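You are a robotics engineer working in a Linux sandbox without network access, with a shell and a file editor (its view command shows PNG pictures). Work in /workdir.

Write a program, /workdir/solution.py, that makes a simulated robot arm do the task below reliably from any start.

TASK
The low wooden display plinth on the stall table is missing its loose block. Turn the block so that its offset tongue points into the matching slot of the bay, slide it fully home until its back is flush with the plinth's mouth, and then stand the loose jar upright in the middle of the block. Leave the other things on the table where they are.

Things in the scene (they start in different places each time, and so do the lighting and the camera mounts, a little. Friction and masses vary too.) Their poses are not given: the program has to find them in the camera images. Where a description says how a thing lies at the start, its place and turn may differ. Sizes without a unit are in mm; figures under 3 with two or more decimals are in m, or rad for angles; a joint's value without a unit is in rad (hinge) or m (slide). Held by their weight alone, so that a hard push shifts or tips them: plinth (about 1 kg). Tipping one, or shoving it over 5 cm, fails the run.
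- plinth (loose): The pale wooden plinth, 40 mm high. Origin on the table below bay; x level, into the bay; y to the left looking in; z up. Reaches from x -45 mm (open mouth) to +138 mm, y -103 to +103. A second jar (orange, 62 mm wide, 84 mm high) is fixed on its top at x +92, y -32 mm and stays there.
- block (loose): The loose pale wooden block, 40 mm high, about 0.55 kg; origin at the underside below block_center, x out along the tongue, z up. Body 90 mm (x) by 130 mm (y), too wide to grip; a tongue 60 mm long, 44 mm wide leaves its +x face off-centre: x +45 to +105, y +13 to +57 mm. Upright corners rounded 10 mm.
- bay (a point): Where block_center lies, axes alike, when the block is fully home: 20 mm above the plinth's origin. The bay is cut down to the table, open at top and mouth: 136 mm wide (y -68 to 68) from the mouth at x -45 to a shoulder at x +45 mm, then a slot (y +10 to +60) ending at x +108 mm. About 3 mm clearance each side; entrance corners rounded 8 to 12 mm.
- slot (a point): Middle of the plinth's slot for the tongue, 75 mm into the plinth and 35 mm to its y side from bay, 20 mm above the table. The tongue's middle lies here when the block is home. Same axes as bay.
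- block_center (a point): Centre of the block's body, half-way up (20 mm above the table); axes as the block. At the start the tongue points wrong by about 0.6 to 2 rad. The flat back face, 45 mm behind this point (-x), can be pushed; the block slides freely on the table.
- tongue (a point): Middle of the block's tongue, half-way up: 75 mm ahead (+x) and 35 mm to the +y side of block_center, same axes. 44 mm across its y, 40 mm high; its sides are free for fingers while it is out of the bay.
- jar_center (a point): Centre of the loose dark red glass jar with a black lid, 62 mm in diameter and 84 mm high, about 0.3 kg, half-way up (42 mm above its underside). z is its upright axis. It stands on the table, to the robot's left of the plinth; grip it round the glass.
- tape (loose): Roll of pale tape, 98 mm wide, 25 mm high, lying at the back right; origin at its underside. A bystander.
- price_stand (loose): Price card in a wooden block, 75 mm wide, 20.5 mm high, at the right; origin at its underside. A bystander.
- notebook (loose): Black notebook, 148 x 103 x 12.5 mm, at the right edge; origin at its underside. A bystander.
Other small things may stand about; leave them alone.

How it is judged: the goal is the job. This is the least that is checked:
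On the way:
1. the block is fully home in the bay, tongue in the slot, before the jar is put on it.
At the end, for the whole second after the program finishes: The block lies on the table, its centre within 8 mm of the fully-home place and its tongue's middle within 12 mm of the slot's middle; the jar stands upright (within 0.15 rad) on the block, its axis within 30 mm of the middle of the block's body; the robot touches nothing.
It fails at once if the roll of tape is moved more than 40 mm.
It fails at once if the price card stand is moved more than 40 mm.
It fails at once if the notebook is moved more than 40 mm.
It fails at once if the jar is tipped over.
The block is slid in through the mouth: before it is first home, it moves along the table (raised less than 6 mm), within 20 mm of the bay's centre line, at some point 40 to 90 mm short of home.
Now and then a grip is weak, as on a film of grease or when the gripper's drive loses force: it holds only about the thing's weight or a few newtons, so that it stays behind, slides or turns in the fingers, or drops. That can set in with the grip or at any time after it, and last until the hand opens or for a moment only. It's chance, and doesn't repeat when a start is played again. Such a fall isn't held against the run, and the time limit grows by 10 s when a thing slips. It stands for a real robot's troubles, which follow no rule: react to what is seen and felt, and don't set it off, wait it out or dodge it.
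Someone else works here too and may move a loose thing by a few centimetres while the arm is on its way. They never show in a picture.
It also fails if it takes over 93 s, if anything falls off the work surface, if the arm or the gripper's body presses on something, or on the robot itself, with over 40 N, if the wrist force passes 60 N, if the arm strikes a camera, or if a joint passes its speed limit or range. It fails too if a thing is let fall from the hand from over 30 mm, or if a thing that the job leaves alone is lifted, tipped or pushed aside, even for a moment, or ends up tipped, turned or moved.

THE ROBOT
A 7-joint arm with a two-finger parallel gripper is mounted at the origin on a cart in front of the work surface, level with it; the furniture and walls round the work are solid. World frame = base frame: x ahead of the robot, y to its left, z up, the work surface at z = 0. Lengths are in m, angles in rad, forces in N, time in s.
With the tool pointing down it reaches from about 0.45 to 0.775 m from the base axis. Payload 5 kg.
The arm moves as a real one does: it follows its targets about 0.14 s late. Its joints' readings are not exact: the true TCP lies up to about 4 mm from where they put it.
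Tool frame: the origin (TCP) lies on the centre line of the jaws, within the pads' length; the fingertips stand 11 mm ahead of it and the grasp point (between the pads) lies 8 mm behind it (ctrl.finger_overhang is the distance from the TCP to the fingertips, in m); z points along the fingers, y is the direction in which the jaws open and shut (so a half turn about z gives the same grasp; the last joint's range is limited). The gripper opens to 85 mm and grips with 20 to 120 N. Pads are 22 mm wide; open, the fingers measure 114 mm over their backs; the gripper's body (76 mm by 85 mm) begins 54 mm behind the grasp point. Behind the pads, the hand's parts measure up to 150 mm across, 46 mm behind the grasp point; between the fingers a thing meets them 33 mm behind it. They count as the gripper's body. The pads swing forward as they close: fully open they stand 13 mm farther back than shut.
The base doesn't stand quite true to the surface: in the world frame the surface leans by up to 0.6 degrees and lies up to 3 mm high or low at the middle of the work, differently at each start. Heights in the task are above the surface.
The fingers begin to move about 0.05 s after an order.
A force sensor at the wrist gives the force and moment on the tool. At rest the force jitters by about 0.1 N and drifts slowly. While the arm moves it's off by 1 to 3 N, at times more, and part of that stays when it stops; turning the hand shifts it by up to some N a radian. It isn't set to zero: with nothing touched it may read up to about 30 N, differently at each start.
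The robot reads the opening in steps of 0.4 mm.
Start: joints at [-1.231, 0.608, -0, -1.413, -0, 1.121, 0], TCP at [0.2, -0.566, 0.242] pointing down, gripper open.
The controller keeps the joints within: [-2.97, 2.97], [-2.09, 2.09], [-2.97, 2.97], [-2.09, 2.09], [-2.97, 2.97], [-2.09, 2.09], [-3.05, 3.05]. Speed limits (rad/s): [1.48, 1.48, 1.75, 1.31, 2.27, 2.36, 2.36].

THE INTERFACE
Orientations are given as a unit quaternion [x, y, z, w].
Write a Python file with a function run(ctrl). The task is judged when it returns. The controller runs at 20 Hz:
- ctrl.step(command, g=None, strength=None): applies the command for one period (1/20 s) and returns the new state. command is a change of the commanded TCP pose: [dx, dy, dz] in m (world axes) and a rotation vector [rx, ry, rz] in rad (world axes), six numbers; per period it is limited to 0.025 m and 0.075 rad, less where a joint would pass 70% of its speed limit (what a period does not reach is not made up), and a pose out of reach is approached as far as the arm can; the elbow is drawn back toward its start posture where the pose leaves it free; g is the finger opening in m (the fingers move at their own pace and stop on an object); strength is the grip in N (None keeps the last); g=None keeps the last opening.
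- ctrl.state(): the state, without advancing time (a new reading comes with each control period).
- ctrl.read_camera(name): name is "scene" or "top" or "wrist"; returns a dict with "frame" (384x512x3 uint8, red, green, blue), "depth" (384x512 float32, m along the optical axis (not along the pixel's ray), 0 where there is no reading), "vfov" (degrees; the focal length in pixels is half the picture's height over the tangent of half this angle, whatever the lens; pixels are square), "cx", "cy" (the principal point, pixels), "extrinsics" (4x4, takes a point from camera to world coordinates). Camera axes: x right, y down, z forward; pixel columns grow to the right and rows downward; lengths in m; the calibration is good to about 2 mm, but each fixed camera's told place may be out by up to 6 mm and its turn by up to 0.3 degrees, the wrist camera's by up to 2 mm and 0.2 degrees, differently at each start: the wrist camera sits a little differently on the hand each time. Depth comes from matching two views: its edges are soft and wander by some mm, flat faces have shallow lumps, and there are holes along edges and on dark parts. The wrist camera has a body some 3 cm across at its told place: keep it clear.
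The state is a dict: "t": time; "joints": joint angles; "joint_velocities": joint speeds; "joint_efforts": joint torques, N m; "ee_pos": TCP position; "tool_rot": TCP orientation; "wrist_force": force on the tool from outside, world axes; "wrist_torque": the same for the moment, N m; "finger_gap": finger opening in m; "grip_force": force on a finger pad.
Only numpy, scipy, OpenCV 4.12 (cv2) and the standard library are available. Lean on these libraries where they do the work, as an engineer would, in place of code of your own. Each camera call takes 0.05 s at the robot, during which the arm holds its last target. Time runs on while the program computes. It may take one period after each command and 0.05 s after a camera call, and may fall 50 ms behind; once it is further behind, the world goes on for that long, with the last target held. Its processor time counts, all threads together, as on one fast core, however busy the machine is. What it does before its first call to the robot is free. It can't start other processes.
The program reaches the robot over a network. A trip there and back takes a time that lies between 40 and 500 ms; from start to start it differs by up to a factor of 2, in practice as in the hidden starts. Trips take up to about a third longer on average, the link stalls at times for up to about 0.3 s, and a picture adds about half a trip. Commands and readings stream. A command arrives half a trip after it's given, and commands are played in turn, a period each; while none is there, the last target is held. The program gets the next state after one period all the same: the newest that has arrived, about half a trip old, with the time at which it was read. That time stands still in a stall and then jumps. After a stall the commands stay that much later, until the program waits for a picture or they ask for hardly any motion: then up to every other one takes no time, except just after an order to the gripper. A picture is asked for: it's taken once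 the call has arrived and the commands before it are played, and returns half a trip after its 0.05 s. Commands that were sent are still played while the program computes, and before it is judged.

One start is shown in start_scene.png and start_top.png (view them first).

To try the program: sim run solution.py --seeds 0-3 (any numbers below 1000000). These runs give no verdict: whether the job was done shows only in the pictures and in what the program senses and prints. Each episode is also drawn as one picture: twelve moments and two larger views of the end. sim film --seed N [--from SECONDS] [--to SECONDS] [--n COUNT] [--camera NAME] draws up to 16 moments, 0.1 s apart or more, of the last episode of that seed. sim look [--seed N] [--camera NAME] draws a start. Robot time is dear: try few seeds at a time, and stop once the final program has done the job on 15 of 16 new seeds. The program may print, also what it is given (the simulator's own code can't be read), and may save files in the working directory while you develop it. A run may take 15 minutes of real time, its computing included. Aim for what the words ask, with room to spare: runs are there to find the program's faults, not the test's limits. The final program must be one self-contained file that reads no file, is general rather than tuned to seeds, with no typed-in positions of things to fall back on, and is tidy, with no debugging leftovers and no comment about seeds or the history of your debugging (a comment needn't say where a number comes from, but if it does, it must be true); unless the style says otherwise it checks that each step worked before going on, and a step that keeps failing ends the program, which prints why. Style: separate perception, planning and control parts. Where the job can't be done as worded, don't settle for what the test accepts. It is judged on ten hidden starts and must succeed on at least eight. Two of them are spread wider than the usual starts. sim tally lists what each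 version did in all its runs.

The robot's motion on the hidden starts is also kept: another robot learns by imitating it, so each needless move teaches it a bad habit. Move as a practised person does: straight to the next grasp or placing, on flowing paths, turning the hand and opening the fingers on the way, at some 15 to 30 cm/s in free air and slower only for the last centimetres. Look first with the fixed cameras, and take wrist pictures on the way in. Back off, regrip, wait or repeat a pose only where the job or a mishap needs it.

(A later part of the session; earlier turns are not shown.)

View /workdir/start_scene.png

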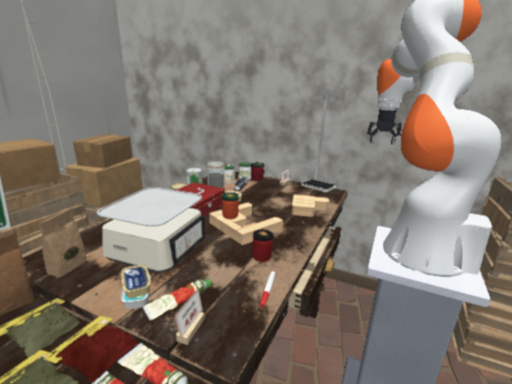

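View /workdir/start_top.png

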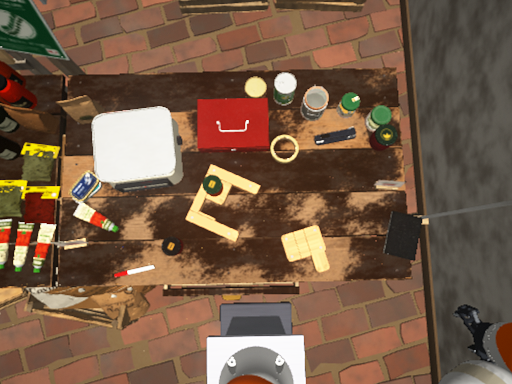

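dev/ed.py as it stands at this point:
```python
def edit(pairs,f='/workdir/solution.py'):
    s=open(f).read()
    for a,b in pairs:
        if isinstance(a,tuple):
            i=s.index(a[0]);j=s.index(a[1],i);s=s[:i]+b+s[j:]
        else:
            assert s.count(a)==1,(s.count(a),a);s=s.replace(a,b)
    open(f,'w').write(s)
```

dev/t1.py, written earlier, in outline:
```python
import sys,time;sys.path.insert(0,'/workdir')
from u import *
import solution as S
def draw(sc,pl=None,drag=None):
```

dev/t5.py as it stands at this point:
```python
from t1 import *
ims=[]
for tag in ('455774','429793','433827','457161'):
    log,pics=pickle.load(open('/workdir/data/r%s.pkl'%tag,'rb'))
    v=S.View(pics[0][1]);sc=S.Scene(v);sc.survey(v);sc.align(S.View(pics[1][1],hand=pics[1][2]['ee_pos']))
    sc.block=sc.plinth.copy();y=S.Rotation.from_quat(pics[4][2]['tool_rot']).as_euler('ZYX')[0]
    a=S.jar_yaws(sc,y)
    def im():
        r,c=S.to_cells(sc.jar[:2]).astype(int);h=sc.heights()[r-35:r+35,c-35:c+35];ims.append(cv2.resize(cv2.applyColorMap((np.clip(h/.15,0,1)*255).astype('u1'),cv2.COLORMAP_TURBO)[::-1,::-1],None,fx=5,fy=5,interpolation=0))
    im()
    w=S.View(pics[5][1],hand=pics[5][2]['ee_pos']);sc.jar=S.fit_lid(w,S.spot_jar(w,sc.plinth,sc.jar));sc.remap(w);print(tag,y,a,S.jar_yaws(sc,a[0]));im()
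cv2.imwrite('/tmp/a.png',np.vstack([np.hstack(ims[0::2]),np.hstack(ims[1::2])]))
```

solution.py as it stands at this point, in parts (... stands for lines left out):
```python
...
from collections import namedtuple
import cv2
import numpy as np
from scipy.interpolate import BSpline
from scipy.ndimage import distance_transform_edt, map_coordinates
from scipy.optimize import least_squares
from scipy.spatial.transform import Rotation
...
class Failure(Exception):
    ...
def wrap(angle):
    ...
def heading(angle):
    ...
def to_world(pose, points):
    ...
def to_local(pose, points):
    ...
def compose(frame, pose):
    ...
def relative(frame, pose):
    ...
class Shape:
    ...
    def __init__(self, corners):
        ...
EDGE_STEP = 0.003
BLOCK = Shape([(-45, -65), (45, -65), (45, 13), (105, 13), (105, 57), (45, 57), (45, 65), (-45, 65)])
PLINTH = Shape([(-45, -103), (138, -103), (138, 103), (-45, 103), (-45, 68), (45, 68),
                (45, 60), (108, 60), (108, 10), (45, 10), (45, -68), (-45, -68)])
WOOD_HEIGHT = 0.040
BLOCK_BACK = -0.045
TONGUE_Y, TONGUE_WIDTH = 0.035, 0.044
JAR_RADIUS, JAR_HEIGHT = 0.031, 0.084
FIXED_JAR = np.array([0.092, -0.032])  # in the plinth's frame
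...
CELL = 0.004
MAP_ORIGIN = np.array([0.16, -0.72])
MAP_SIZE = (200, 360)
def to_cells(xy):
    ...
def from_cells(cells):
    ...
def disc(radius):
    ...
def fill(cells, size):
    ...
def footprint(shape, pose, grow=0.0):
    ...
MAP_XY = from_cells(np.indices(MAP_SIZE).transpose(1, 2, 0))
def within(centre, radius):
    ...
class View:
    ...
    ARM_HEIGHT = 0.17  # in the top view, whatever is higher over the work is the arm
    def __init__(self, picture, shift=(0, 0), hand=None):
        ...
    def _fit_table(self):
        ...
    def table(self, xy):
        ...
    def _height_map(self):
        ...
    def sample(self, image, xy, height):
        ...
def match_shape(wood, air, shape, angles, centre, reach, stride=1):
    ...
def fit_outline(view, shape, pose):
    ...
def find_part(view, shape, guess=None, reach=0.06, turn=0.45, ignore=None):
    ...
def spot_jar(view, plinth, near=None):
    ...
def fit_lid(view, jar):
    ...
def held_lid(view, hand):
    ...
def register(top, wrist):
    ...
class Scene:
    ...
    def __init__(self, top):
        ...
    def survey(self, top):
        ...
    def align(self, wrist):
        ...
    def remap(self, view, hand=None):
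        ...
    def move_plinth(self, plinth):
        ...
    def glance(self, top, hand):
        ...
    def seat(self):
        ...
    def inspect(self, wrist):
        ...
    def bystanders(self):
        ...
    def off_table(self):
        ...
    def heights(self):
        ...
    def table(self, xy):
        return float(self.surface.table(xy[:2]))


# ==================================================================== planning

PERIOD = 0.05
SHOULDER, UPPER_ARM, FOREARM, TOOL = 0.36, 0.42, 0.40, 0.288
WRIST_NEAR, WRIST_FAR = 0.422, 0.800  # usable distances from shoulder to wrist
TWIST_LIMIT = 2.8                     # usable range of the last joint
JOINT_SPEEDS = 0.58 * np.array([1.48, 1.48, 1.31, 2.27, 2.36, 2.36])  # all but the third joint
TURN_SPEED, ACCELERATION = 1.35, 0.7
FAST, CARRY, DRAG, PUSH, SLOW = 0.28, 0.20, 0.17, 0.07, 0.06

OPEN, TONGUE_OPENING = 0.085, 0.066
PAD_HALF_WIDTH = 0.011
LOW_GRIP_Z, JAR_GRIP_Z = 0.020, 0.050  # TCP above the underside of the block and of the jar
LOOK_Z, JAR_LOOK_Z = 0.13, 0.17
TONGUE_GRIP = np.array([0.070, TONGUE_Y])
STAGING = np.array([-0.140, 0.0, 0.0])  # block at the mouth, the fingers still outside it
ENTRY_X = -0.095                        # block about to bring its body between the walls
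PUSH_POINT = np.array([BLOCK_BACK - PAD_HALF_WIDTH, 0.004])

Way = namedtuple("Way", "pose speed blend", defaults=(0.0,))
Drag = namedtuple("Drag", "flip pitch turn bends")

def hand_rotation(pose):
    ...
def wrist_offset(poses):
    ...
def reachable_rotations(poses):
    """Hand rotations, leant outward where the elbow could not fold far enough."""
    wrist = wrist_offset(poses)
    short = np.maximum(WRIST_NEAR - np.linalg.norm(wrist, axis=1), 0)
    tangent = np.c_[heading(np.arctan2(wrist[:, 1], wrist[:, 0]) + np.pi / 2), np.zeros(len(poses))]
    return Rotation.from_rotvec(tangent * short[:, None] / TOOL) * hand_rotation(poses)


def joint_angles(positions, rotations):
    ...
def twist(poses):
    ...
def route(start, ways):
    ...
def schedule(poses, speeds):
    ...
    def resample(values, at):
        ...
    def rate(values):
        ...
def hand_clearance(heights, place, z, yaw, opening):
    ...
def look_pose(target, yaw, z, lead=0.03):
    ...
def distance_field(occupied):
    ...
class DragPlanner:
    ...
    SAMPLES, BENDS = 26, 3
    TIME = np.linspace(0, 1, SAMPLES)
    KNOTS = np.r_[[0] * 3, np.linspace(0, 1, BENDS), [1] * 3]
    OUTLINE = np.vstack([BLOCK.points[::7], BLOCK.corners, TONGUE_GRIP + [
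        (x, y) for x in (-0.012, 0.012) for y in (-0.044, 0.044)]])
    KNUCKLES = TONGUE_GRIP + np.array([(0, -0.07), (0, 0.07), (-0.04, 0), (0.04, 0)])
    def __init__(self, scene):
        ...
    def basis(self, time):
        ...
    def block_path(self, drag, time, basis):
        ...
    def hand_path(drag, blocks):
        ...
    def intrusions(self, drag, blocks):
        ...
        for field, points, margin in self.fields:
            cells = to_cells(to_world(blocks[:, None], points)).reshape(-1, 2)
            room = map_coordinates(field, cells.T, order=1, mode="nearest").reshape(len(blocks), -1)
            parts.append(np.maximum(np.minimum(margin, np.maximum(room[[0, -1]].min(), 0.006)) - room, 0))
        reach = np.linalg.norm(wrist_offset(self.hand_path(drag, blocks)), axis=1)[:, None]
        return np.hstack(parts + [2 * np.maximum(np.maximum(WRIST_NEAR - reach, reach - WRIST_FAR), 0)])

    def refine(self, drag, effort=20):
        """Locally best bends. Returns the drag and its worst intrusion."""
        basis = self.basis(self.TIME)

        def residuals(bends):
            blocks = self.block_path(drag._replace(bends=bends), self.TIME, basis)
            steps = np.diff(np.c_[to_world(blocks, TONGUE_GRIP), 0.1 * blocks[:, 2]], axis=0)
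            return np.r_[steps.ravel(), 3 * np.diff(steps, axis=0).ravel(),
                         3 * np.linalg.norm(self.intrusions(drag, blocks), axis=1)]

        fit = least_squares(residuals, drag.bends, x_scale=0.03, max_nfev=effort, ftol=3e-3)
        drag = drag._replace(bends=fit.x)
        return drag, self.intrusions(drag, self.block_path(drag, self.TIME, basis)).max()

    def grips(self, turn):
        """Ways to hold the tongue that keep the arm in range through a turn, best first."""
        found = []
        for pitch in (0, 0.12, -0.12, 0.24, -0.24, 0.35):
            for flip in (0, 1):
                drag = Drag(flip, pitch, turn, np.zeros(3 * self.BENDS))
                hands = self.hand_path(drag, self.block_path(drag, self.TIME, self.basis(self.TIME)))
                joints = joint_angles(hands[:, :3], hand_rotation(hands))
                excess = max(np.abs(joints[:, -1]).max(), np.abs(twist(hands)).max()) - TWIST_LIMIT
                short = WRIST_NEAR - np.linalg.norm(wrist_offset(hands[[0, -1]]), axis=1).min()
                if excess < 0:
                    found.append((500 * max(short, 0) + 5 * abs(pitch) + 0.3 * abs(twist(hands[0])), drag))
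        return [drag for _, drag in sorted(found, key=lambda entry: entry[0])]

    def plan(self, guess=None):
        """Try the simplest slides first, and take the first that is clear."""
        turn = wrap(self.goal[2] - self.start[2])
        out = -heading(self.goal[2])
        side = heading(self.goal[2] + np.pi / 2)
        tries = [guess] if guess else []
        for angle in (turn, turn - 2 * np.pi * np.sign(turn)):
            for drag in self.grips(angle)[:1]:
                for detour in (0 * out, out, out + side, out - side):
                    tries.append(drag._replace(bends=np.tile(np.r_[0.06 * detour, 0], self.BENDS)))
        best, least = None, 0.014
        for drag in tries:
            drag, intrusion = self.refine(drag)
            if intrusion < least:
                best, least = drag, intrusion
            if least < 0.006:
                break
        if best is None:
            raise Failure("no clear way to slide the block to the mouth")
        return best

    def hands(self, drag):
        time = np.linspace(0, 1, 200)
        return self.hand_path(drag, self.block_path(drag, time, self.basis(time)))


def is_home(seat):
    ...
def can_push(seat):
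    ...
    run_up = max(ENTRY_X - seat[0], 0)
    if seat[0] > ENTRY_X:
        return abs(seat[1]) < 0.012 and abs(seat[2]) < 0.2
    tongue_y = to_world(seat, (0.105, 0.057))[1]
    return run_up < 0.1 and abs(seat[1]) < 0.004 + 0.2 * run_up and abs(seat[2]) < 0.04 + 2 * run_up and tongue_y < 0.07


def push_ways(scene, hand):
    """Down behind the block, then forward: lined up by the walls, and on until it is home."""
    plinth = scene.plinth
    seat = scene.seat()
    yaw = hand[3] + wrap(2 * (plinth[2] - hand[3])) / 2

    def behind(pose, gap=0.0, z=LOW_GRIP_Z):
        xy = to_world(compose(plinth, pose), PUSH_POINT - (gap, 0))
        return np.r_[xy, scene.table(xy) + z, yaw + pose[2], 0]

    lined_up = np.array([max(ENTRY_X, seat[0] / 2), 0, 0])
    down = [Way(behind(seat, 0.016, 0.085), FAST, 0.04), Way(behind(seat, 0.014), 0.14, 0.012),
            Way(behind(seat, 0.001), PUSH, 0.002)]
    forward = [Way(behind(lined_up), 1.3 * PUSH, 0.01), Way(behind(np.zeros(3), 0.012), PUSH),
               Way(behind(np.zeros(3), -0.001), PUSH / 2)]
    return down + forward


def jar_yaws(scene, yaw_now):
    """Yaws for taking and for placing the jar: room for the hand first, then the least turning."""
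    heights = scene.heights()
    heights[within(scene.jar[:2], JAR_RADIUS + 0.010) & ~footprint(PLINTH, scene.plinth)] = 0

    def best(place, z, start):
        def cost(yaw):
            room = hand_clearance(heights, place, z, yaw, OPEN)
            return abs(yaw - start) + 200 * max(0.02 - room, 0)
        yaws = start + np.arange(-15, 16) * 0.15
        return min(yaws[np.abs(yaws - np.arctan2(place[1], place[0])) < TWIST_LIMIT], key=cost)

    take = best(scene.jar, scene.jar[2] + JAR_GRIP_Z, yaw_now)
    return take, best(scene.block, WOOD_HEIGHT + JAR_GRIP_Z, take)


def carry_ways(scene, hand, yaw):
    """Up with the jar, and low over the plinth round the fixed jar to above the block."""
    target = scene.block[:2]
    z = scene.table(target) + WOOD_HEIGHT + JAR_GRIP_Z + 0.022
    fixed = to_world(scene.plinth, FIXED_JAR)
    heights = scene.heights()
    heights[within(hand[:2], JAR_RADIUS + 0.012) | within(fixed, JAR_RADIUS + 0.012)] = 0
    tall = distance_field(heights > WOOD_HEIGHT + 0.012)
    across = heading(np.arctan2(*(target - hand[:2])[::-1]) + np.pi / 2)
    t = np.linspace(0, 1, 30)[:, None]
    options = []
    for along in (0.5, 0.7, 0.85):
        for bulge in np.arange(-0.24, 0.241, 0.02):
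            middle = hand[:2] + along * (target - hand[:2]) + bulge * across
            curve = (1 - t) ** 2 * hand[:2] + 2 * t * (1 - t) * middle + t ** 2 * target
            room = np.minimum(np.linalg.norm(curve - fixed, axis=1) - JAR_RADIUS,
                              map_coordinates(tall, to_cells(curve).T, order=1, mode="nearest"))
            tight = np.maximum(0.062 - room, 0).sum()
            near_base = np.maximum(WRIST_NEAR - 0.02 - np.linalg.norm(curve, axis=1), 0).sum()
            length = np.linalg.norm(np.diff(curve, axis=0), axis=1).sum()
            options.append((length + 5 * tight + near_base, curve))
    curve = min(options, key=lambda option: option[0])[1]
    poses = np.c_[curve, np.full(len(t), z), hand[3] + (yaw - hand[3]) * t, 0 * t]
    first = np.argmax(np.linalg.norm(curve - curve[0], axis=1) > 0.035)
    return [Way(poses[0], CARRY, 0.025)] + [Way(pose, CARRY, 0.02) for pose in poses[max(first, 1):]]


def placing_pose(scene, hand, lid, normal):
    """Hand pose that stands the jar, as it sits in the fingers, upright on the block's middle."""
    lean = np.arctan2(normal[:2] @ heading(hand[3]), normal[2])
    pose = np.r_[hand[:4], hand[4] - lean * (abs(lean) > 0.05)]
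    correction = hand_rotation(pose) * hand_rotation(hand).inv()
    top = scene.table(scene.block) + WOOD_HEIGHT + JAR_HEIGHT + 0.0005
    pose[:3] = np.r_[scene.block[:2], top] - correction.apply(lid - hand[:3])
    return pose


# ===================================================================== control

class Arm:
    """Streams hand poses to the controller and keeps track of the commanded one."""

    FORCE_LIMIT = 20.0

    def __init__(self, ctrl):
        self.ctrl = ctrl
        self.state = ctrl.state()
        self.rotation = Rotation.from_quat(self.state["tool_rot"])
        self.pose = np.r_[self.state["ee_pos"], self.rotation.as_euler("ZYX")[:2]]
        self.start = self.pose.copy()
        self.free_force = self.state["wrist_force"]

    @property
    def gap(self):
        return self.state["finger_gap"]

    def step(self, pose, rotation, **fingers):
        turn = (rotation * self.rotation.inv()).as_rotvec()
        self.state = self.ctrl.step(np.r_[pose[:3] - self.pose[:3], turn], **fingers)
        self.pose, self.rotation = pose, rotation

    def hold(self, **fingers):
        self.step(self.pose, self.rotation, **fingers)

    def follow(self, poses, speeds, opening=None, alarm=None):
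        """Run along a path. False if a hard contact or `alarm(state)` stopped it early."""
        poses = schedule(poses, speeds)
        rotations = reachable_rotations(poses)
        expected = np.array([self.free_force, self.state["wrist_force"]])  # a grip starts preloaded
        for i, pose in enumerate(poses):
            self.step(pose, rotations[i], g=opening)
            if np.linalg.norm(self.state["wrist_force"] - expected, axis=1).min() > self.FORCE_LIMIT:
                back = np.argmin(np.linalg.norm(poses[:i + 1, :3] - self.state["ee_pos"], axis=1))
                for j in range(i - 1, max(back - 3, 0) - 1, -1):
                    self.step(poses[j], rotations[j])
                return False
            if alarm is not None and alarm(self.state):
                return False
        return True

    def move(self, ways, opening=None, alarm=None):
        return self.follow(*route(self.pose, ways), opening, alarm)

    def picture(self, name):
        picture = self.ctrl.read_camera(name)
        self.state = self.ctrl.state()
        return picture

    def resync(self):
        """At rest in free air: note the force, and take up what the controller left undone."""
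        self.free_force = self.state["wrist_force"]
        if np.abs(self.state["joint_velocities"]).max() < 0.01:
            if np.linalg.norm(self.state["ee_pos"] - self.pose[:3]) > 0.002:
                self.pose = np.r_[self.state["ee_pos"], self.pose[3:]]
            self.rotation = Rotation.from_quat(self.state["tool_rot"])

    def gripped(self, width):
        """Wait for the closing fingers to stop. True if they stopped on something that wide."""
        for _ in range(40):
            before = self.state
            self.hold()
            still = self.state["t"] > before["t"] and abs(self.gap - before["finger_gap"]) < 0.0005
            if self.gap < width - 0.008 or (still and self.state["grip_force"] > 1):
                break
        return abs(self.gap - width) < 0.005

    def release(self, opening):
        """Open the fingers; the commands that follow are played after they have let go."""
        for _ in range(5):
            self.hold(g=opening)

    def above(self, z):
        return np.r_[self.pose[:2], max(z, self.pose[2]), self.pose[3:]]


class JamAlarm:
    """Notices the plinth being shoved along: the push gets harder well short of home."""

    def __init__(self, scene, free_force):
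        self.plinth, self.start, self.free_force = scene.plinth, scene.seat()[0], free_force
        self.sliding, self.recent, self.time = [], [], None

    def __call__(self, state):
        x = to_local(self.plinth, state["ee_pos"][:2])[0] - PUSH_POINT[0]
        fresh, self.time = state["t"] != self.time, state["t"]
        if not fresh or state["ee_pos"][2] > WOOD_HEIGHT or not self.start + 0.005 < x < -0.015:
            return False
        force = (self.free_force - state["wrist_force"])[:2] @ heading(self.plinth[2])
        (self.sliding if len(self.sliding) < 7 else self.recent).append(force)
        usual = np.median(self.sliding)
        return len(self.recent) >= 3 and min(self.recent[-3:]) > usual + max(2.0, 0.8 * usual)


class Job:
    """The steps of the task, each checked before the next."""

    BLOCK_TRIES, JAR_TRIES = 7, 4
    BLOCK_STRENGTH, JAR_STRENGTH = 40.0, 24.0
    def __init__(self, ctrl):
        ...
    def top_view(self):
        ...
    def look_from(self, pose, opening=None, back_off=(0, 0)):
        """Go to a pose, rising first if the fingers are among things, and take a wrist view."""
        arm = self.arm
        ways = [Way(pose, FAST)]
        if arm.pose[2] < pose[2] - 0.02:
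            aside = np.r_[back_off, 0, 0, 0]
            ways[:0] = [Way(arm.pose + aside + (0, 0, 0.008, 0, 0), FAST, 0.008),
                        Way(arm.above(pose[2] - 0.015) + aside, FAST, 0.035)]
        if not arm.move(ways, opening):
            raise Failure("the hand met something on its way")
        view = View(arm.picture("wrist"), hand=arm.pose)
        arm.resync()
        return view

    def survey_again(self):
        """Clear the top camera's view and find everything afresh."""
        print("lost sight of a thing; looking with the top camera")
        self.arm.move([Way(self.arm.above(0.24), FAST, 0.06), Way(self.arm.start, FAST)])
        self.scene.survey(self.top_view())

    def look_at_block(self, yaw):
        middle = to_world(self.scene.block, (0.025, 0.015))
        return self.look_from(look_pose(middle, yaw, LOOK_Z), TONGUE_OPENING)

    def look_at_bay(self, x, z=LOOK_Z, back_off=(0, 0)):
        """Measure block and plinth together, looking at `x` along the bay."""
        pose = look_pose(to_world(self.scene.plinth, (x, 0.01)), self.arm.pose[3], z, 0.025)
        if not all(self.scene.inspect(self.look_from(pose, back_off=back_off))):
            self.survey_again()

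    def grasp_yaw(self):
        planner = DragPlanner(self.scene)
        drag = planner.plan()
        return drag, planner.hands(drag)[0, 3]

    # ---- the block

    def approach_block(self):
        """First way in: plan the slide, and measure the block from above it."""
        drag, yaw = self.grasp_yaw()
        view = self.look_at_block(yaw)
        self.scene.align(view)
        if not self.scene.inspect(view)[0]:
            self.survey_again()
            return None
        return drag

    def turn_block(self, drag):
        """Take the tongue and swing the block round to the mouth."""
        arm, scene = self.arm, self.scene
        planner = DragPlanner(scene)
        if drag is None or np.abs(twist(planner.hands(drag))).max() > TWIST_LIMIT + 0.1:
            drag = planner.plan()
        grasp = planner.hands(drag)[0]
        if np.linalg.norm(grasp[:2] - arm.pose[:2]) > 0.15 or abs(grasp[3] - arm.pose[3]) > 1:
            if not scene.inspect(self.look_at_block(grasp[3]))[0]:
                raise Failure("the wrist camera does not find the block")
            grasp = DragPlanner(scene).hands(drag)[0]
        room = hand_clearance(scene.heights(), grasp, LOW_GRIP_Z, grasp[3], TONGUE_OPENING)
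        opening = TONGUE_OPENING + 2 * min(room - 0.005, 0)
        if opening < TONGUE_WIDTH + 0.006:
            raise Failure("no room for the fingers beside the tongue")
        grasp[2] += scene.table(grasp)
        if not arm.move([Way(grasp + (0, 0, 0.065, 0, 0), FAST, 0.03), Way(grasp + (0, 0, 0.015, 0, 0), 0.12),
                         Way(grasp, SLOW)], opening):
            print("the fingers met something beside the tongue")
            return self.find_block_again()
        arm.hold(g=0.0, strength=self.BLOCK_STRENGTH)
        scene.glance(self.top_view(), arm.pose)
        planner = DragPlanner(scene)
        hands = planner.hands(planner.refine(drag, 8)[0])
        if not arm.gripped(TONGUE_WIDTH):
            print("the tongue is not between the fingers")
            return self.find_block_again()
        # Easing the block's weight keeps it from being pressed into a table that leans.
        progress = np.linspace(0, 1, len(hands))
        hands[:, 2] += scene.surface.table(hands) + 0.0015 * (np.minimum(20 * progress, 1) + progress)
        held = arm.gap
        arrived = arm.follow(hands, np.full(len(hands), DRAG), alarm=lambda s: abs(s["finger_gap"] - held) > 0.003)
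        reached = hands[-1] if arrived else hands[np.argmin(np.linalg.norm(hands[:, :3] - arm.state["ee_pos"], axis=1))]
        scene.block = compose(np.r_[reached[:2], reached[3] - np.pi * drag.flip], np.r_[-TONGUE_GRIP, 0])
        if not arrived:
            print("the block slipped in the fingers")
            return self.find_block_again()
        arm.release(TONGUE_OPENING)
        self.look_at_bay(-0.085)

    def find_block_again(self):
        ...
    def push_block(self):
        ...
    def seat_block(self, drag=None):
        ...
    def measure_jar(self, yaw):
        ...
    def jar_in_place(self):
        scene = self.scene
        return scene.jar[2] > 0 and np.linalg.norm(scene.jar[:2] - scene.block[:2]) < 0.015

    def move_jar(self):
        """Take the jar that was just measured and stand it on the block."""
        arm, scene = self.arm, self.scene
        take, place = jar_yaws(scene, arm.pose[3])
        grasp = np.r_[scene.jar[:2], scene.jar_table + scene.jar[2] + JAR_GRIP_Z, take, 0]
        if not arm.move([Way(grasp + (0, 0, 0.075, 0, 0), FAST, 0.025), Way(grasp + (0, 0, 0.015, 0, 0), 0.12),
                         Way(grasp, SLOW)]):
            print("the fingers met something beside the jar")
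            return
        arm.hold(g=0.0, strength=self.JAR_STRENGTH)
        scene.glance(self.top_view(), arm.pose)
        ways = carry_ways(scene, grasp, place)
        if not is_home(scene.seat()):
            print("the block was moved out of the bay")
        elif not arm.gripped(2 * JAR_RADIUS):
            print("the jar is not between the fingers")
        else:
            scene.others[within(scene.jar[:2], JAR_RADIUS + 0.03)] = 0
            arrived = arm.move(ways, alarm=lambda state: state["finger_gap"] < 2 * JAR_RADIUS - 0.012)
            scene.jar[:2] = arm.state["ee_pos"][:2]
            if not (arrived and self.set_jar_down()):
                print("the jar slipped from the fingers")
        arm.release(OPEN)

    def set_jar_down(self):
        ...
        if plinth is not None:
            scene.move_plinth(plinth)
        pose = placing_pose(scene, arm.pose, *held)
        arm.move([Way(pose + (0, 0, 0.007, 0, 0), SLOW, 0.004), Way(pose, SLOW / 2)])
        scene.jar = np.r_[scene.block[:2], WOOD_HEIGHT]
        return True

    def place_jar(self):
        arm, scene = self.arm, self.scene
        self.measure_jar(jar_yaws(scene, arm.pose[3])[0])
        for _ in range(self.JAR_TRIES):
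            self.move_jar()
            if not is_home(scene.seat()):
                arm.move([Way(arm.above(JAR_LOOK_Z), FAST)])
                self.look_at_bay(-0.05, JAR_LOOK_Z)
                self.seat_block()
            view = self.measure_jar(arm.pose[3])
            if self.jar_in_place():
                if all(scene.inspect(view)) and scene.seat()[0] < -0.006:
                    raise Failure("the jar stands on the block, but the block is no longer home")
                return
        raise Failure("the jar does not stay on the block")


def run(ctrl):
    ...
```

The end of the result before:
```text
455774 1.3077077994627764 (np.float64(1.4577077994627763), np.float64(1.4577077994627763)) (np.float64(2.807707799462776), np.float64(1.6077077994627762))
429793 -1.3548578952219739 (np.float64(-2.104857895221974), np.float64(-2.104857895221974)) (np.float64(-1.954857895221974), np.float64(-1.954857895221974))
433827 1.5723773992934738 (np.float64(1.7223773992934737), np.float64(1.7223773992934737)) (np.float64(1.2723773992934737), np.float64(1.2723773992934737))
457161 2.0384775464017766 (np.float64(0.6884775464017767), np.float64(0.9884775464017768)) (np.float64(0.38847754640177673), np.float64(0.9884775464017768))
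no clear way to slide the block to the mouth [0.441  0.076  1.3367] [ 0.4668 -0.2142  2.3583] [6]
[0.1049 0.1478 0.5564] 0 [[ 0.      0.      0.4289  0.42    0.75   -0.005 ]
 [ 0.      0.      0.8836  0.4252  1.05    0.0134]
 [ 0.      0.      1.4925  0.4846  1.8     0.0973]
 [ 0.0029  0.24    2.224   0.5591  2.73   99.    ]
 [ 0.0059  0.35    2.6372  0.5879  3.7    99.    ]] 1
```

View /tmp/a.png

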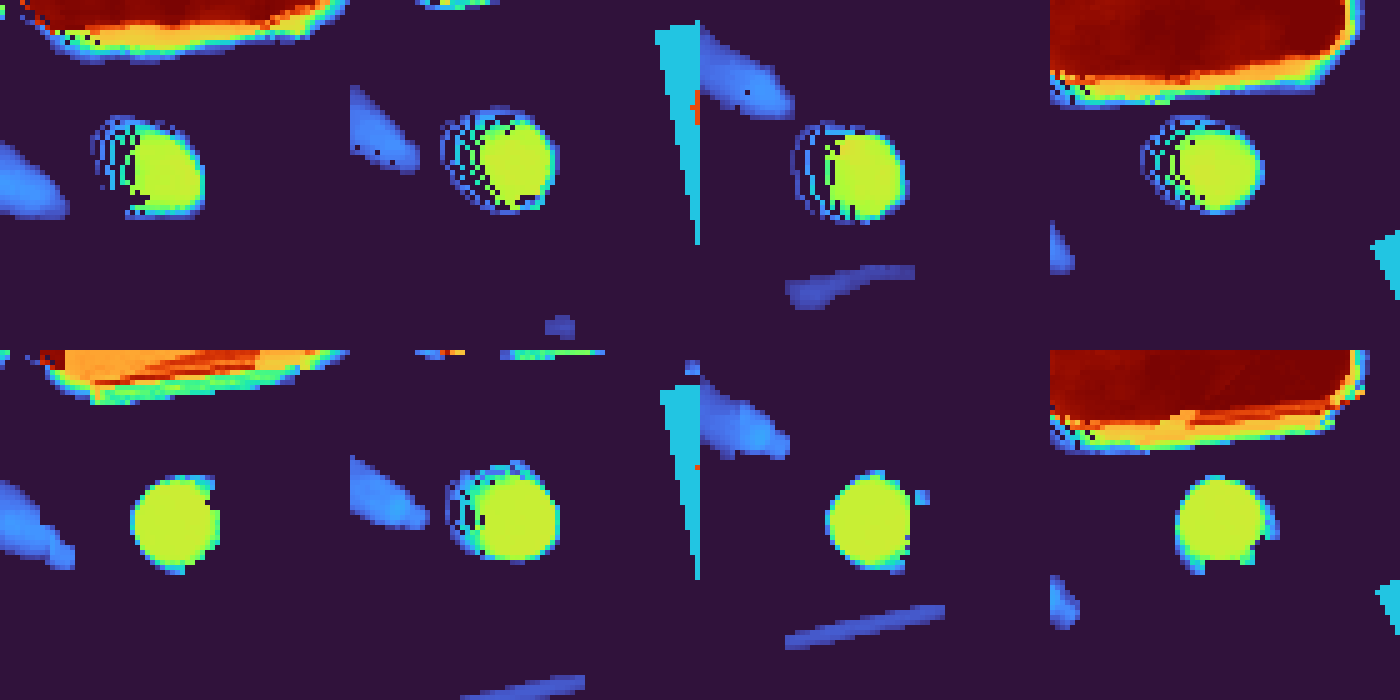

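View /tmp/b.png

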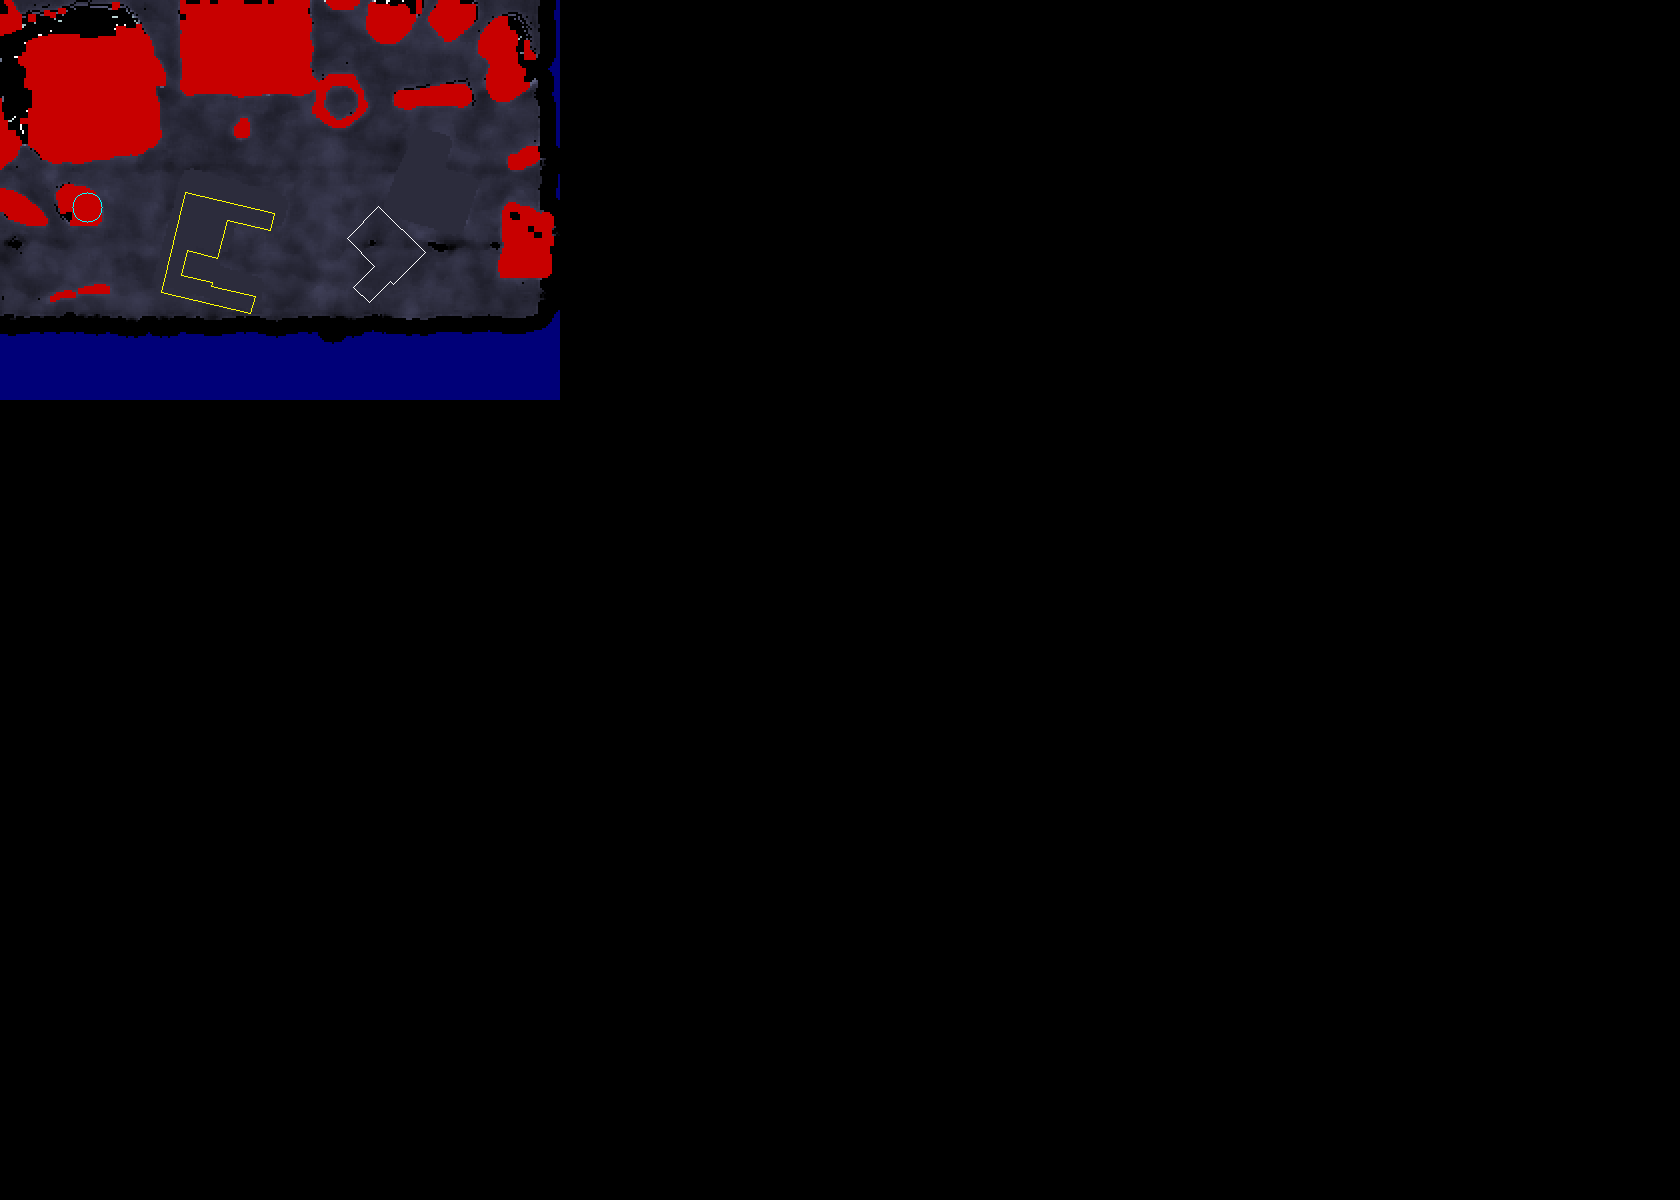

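```bash
cd /workdir/dev; python3 - <<'E'
from ed import edit
edit([
('WRIST_NEAR, WRIST_FAR = 0.422, 0.800','WRIST_NEAR, WRIST_FAR = 0.420, 0.800'),
('''    """Hand rotations, leant outward where the elbow could not fold far enough."""
    wrist = wrist_offset(poses)
    short = np.maximum(WRIST_NEAR - np.linalg.norm(wrist, axis=1), 0)
''','''    """Hand rotations, leant where the elbow could not fold or stretch far enough."""
    wrist = wrist_offset(poses)
    reach = np.linalg.norm(wrist, axis=1)
    short = np.clip(reach, WRIST_NEAR, WRIST_FAR) - reach
'''),
('''        return drag, self.intrusions(drag, self.block_path(drag, self.TIME, basis)).max()
''','''        blocks = self.block_path(drag, self.TIME, basis)
        overwound = np.abs(twist(self.hand_path(drag, blocks))).max() > TWIST_LIMIT + 0.15
        return drag, np.inf if overwound else self.intrusions(drag, blocks).max()
'''),
('def refine(self, drag, effort=20):','def refine(self, drag):'),
('max_nfev=effort','max_nfev=20'),
('def grips(self, turn):','def grips(self, turn, yaw_now):'),
('''                    found.append((500 * max(short, 0) + 5 * abs(pitch) + 0.3 * abs(twist(hands[0])), drag))
''','''                    effort = 5 * abs(pitch) + 0.3 * (abs(hands[0, 3] - yaw_now) + 1.5 * flip)
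                    found.append((500 * max(short, 0) + effort, drag))
'''),
(('    def plan(self, guess','    def hands(self, drag)'),'''    def candidates(self, yaw_now, guess, holding):
        """First guesses, the simplest first. While `holding`, the guess's grip is the only one."""
        out, side = -heading(self.goal[2]), heading(self.goal[2] + np.pi / 2)
        detours = [np.tile(np.r_[0.06 * way, 0], self.BENDS) for way in (0 * out, out, out + side, out - side)]
        turn = wrap(self.goal[2] - self.start[2])
        if guess is not None:
            yield guess
        for angle in (turn, turn - 2 * np.pi * np.sign(turn)):
            for drag in [guess._replace(turn=angle)] if holding else self.grips(angle, yaw_now)[:2]:
                for bends in detours:
                    yield drag._replace(bends=bends)

    def plan(self, yaw_now, guess=None, holding=False):
        """The first slide that keeps its margins, or else the one that comes nearest to it."""
        best, least = None, 0.02
        for drag in self.candidates(yaw_now, guess, holding):
            drag, intrusion = self.refine(drag)
            if intrusion < least:
                best, least = drag, intrusion
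            if least < 0.006:
                break
        if best is None:
            raise Failure("no clear way to slide the block to the mouth")
        return best

'''),
('''def push_ways(scene, hand):''','''def bay_yaw(plinth, yaw_now):
    """The nearest yaw in the last joint's range that has the jaws across the bay."""
    yaws = plinth[2] + np.pi * np.arange(-4, 5)
    yaws = yaws[np.abs(yaws - np.arctan2(plinth[1], plinth[0])) < TWIST_LIMIT]
    return yaws[np.argmin(np.abs(yaws - yaw_now))]


def push_ways(scene, hand):'''),
('yaw = hand[3] + wrap(2 * (plinth[2] - hand[3])) / 2','yaw = bay_yaw(plinth, hand[3])'),
(('def jar_yaws','        yaws = start +'),'''def heights_without_jar(scene):
    """The height map less the loose jar and the slope that its soft edges leave round it."""
    heights = scene.heights()
    away = np.linalg.norm(MAP_XY - scene.jar[:2], axis=-1) - JAR_RADIUS
    slope = heights < scene.jar[2] + JAR_HEIGHT * (1.25 - away / 0.04)
    heights[slope & ~within(to_world(scene.plinth, FIXED_JAR), JAR_RADIUS)] = 0
    return heights


def jar_yaws(scene, yaw_now, margin):
    """Yaws for taking and for placing the jar: room for the hand first, then the least turning."""
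    heights = heights_without_jar(scene)

    def best(place, z, start):
        def cost(yaw):
            room = hand_clearance(heights, place, z, yaw, OPEN)
            return abs(yaw - start) + 200 * max(margin - room, 0)
'''),
('JAR_GRIP_Z + 0.022\n','JAR_GRIP_Z + CARRY_CLEARANCE\n'),
('''LOOK_Z, JAR_LOOK_Z = 0.13, 0.17
''','''LOOK_Z, JAR_LOOK_Z = 0.13, 0.17
CARRY_CLEARANCE = 0.036                # a jar that slides down in the fingers still clears the plinth
'''),
('''    heights = scene.heights()
    heights[within(hand[:2], JAR_RADIUS + 0.012) | within(fixed, JAR_RADIUS + 0.012)] = 0
''','''    heights = heights_without_jar(scene)
    heights[within(fixed, JAR_RADIUS + 0.012)] = 0
'''),
('return [Way(poses[0], CARRY, 0.025)]','return [Way(poses[0], CARRY, 0.035)]'),
('curve[0], axis=1) > 0.035)','curve[0], axis=1) > 0.055)'),
('BLOCK_STRENGTH, JAR_STRENGTH = 40.0, 24.0','BLOCK_STRENGTH, JAR_STRENGTH = 36.0, 20.0'),
('if arm.pose[2] < pose[2] - 0.02:','if arm.pose[2] < pose[2] - 0.025:'),
(('    def survey_again','    def look_at_block'),'''    def survey_again(self):
        """Swing out of the top camera's view and find everything afresh."""
        print("lost sight of a thing; looking with the top camera")
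        arm = self.arm
        up = arm.above(arm.start[2])
        halfway = (up + arm.start) / 2
        halfway[:2] *= np.linalg.norm(arm.start[:2]) / np.linalg.norm(halfway[:2])
        arm.move([Way(up, FAST, 0.05), Way(halfway, FAST, 0.3), Way(arm.start, FAST)])
        self.scene.survey(self.top_view())

'''),
(('    def look_at_bay','        grasp[2] += scene.table'),'''    def look_at_bay(self, x, z=LOOK_Z, back_off=(0, 0)):
        """Measure block and plinth together, looking at `x` along the bay."""
        scene = self.scene
        for _ in range(2):
            pose = look_pose(to_world(scene.plinth, (x, 0.01)), bay_yaw(scene.plinth, self.arm.pose[3]), z, 0.025)
            if all(scene.inspect(self.look_from(pose, back_off=back_off))):
                return
            self.survey_again()
            if not can_push(scene.seat()):
                return
            x = scene.seat()[0] / 2 - 0.02
        raise Failure("the wrist camera does not find block and plinth")

    # ---- the block

    def approach_block(self):
        """First way in: plan the slide, and measure the block from above it."""
        planner = DragPlanner(self.scene)
        drag = planner.plan(self.arm.pose[3])
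        view = self.look_at_block(planner.hands(drag)[0, 3])
        self.scene.align(view)
        if not self.scene.inspect(view)[0]:
            self.survey_again()
        return drag

    def turn_block(self, drag):
        """Take the tongue and swing the block round to the mouth."""
        arm, scene = self.arm, self.scene
        planner = DragPlanner(scene)
        drag = planner.plan(arm.pose[3], drag)
        grasp = planner.hands(drag)[0]
        if np.linalg.norm(grasp[:2] - arm.pose[:2]) > 0.18:
            if not scene.inspect(self.look_at_block(grasp[3]))[0]:
                raise Failure("the wrist camera does not find the block")
            grasp = DragPlanner(scene).hands(drag)[0]
        room = hand_clearance(scene.heights(), grasp, LOW_GRIP_Z, grasp[3], TONGUE_OPENING)
        opening = np.clip(TONGUE_OPENING + 2 * (room - 0.005), TONGUE_WIDTH + 0.008, TONGUE_OPENING)
        if hand_clearance(scene.heights(), grasp, LOW_GRIP_Z, grasp[3], opening) < 0.002:
            if np.abs(scene.seat() / (0.16, 0.03, 0.35)).max() > 1:
                raise Failure("no room for the fingers beside the tongue")
            return self.push_block()
'''),
('hands = planner.hands(planner.refine(drag, 8)[0])','hands = planner.hands(planner.plan(arm.pose[3], drag, holding=True))'),
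('take, place = jar_yaws(scene, arm.pose[3])','take, place = jar_yaws(scene, arm.pose[3], 0.010)'),
('self.measure_jar(jar_yaws(scene, arm.pose[3])[0])','self.measure_jar(jar_yaws(scene, arm.pose[3], 0.018)[0])'),
(('''            scene.others[within(scene.jar[:2], JAR_RADIUS + 0.03)] = 0''','    def place_jar'),'''            scene.others[scene.heights() > heights_without_jar(scene)] = 0
            if not arm.move(ways, alarm=lambda _: not self.holds_jar()) and self.holds_jar():
                higher = (0, 0, 0.02, 0, 0)
                arm.move([Way(arm.pose + higher, CARRY, 0.01), Way(ways[-1].pose + higher, CARRY)])
            scene.jar[:2] = arm.state["ee_pos"][:2]
            if self.holds_jar():
                self.set_jar_down()
            else:
                print("the jar slipped from the fingers")
        arm.release(OPEN)

    def holds_jar(self):
        return self.arm.gap > 2 * JAR_RADIUS - 0.015

    def set_jar_down(self):
        """See how the jar sits in the fingers, and lower it onto the block."""
        arm, scene = self.arm, self.scene
        view = View(arm.picture("wrist"), hand=arm.pose)
        if not self.holds_jar():
            return
        plinth = find_part(view, PLINTH, scene.plinth, ignore=footprint(BLOCK, scene.block))
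        if plinth is not None:
            scene.move_plinth(plinth)
        held, speed = held_lid(view, arm.pose), 2 * SLOW
        if held is None:  # feel the way down
            held, speed = (arm.pose[:3] + (0, 0, JAR_HEIGHT - JAR_GRIP_Z), np.array([0, 0, 1])), SLOW / 4
        pose = placing_pose(scene, arm.pose, *held)
        hanging = arm.state["wrist_force"][2]
        arm.move([Way(pose + (0, 0, 0.010, 0, 0), speed, 0.006), Way(pose, min(speed, 0.6 * SLOW))],
                 alarm=lambda state: state["wrist_force"][2] > hanging + 7)
        scene.jar = np.r_[scene.block[:2], WOOD_HEIGHT]

'''),
('scene.block[:2]) < 0.015','scene.block[:2]) < 0.018'),
])
E
sed -i 's/pl\.plan()/pl.plan(-1.23)/; s/pl.grips(a)/pl.grips(a,0)/' t1.py t6.py; sed -i 's/jar_yaws(sc,y)/jar_yaws(sc,y,.018)/; s/jar_yaws(sc,a\[0\])/jar_yaws(sc,a[0],.01),np.percentile(w.height[w.clear],99.5)/' t5.py
python3 t5.py;  OMP_NUM_THREADS=1 OPENBLAS_NUM_THREADS=1 python3 t6.py
cat > t7.py <<'E'
from t1 import *
for f in glob.glob('/workdir/data/r*.pkl'):
    log,pics=pickle.load(open(f,'rb'));v=S.View(pics[6][1]);p=S.find_part(v,S.PLINTH);print(p,None if p is None else S.find_part(v,S.BLOCK,ignore=S.footprint(S.PLINTH,p)))
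E
python3 t7.py; cd ..; sim run dev/wrap.py --seeds 6-9
```

```text
455774 1.3077077994627764 (np.float64(1.3077077994627764), np.float64(1.3077077994627764)) (np.float64(1.3077077994627764), np.float64(1.3077077994627764)) 0.15380840243004643
429793 -1.3548578952219739 (np.float64(-1.3548578952219739), np.float64(-1.3548578952219739)) (np.float64(-1.3548578952219739), np.float64(-1.3548578952219739)) 0.11139867452102901
433827 1.5723773992934738 (np.float64(1.5723773992934738), np.float64(1.5723773992934738)) (np.float64(1.5723773992934738), np.float64(1.5723773992934738)) 0.08450314442324058
457161 2.0384775464017766 (np.float64(2.9384775464017765), np.float64(2.4884775464017768)) (np.float64(2.9384775464017765), np.float64(2.4884775464017768)) 0.15452685943750408
no clear way to slide the block to the mouth [0.441  0.076  1.3367] [ 0.4668 -0.2142  2.3583] [6]
[0.0708 0.1088 0.42  ] 0 [[ 0.      0.      0.4962  0.419   0.75   -0.005 ]
 [ 0.      0.      0.8839  0.4199  1.05    0.0134]
 [ 0.      0.      1.4953  0.4846  1.8     0.0973]
 [ 0.0028  0.12    2.2141  0.5591  2.7    99.    ]
 [ 0.0059  0.35    2.616   0.5879  3.7    99.    ]] 1
[0.491  0.1616 4.4395] [0.4917 0.163  4.4949]
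[0.4479 0.1399 5.1722] [0.4553 0.1441 5.1473]
[0.5294 0.2119 4.9235] [0.5373 0.2144 4.9071]
[0.6076 0.0767 4.3391] [0.6167 0.0734 4.3291]
[0.4586 0.1103 4.7077] None
[0.6107 0.1251 4.6366] [0.6139 0.1264 4.6711]
seed 6: ran (24.83 s, 0.51 s of it while the program computed)
  peaks (forces smoothed over 0.04 s; joint_speed as a share of its limit): {'wrist_N': 17.33, 'joint_speed': 0.38}
  printed:
    0.4 survey [0.587  0.081  1.2953] [ 0.5754 -0.3861  0.9424] [0.452 0.44  0.   ]
    0.4 refine (0, 0) 0.35 0.0
    3.0 align [-0.0018 -0.0027]
    3.1 inspect (True, False) pl [0.5852 0.0783 1.2953] bl [ 0.5743 -0.3889  0.9495] seat [-0.4525 -0.1166 -0.3459]
    3.1 refine (0, 0) 0.35 0.0
    4.7 glance None
    4.7 refine (0, 0) 0.35 0.0
    4.9 gripped True 0.0435 39.1
    8.8 inspect (True, True) pl [0.588  0.0813 1.301 ] bl [ 0.5476 -0.059   1.3012] seat [-0.1459  0.0016  0.0002]
    13.6 inspect (True, True) pl [0.5886 0.081  1.303 ] bl [0.5867 0.0812 1.3031] seat [-0.0003  0.0019  0.0001]
    16.1 fit_lid [0.4501 0.4416 0.    ]
    17.9 glance None
    18.0 gripped True 0.0628 19.1
    21.1 held_lid [0.0008 0.0001 0.0333] [0.0378 0.0067 0.9993]
    23.3 fit_lid [0.5877 0.0807 0.04  ]
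    23.4 inspect (True, True) pl [0.5891 0.0817 1.3033] bl [0.5871 0.0811 1.3022] seat [-0.001   0.0018 -0.0011]
    done: the block is home and the jar stands on it
    log 438952
seed 7: ran (23.73 s, 0.44 s of it while the program computed)
  peaks (forces smoothed over 0.04 s; joint_speed as a share of its limit): {'wrist_N': 14.21, 'joint_speed': 0.47}
  printed:
    0.3 survey [0.53   0.0279 1.2721] [ 0.5411 -0.2955  5.9729] [0.436 0.456 0.   ]
    0.3 refine (0, 0) 1.58 0.0
    2.8 align [-0.0013  0.0008]
    2.8 inspect (True, False) pl [0.5288 0.0286 1.2721] bl [ 0.5403 -0.2949  5.9769] seat [-0.3058 -0.1063 -1.5783]
    2.8 refine (0, 0) 1.58 0.0
    4.4 glance None
    4.5 refine (0, 0) 1.58 0.0
    4.6 gripped True 0.0435 37.8
    8.2 inspect (True, True) pl [0.5286 0.0275 1.2792] bl [ 0.4878 -0.1062  1.2747] seat [-0.1398  0.0006 -0.0045]
    12.9 inspect (True, True) pl [0.5295 0.0275 1.2798] bl [0.5275 0.0274 1.2809] seat [-0.0007  0.0019  0.0011]
    15.2 fit_lid [0.4328 0.4591 0.    ]
    16.8 glance None
    16.9 gripped True 0.062 19.7
    20.2 held_lid [ 0.0003 -0.0007  0.0329] [ 0.0161 -0.035   0.9993]
    22.3 fit_lid [0.5274 0.0284 0.04  ]
    22.4 inspect (True, True) pl [0.53   0.0275 1.28  ] bl [0.5281 0.0271 1.2803] seat [-0.0009  0.0018  0.0003]
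    done: the block is home and the jar stands on it
    log 440353
seed 8: ran (23.87 s, 0.35 s of it while the program computed)
  peaks (forces smoothed over 0.04 s; joint_speed as a share of its limit): {'wrist_N': 14.38, 'joint_speed': 0.53}; upsets: ['block was moved 16 mm at 2.0 s']
  printed:
    0.4 survey [0.5399 0.1527 2.0932] [ 0.5181 -0.3477  5.4321] [0.472 0.388 0.   ]
    0.4 refine (0, 0) 2.94 0.0005
    2.8 align [-0.0003  0.0027]
    2.8 inspect (True, False) pl [0.5396 0.1554 2.0932] bl [ 0.5277 -0.3323  5.4386] seat [-0.4167  0.2537 -2.9378]
    2.9 refine (0, 0) 2.94 0.0004
    4.5 glance None
    4.5 refine (0, 0) 2.94 0.0004
    4.6 gripped True 0.0435 38.4
    9.2 inspect (True, True) pl [0.5399 0.1541 2.1014] bl [0.6086 0.0319 2.0924] seat [-0.1401  0.0026 -0.0091]
    13.9 inspect (True, True) pl [0.54   0.1546 2.1026] bl [0.5393 0.1527 2.101 ] seat [-0.0012  0.0016 -0.0016]
    15.8 fit_lid [0.473  0.3984 0.    ]
    17.3 glance None
    17.5 gripped True 0.06 19.3
    20.3 held_lid [ 0.0004 -0.0005  0.0328] [ 0.0177 -0.0267  0.9995]
    22.4 fit_lid [0.5391 0.1525 0.04  ]
    22.4 inspect (True, True) pl [0.5407 0.1547 2.1018] bl [0.5402 0.1526 2.0994] seat [-0.0015  0.0015 -0.0023]
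    done: the block is home and the jar stands on it
    log 426245
seed 9: ran (22.17 s, 0.37 s of it while the program computed)
  peaks (forces smoothed over 0.04 s; joint_speed as a share of its limit): {'wrist_N': 18.32, 'joint_speed': 0.41}; upsets: ['block was moved 22 mm at 2.1 s']
  printed:
    0.3 survey [0.5878 0.0614 1.8861] [ 0.5094 -0.2529  5.9514] [0.532 0.256 0.   ]
    0.3 refine (0, 0) 2.22 0.0
    2.8 align [-0.0063 -0.0027]
    2.9 inspect (True, False) pl [0.5815 0.0586 1.8861] bl [ 0.4839 -0.2665  5.9651] seat [-0.2788  0.1936 -2.2042]
    2.9 refine (0, 0) 2.22 0.0003
    4.4 glance None
    4.4 refine (0, 0) 2.22 0.0003
    4.5 gripped True 0.0435 38.0
    8.1 inspect (True, True) pl [0.5812 0.0569 1.8958] bl [ 0.6248 -0.0772  1.8761] seat [-0.141   0.0015 -0.0197]
    12.8 inspect (True, True) pl [0.5815 0.0571 1.897 ] bl [0.5798 0.0563 1.8971] seat [-0.0002  0.0018  0.0001]
    14.4 fit_lid [0.5268 0.2577 0.    ]
    16.0 glance None
    16.2 gripped True 0.0632 18.6
    18.6 held_lid [0.0001 0.0002 0.0335] [0.0054 0.0122 0.9999]
    20.7 fit_lid [0.5832 0.058  0.04  ]
    20.8 inspect (True, True) pl [0.5819 0.0576 1.8957] bl [0.5806 0.0565 1.8959] seat [-0.0006  0.0016  0.0001]
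    done: the block is home and the jar stands on it
    log 427327
seed 6 drawn, picture: /workdir/pics/film_19_6.png
seed 7 drawn, picture: /workdir/pics/film_19_7.png
seed 8 drawn, picture: /workdir/pics/film_19_8.png
seed 9 drawn, picture: /workdir/pics/film_19_9.png
4 run
```

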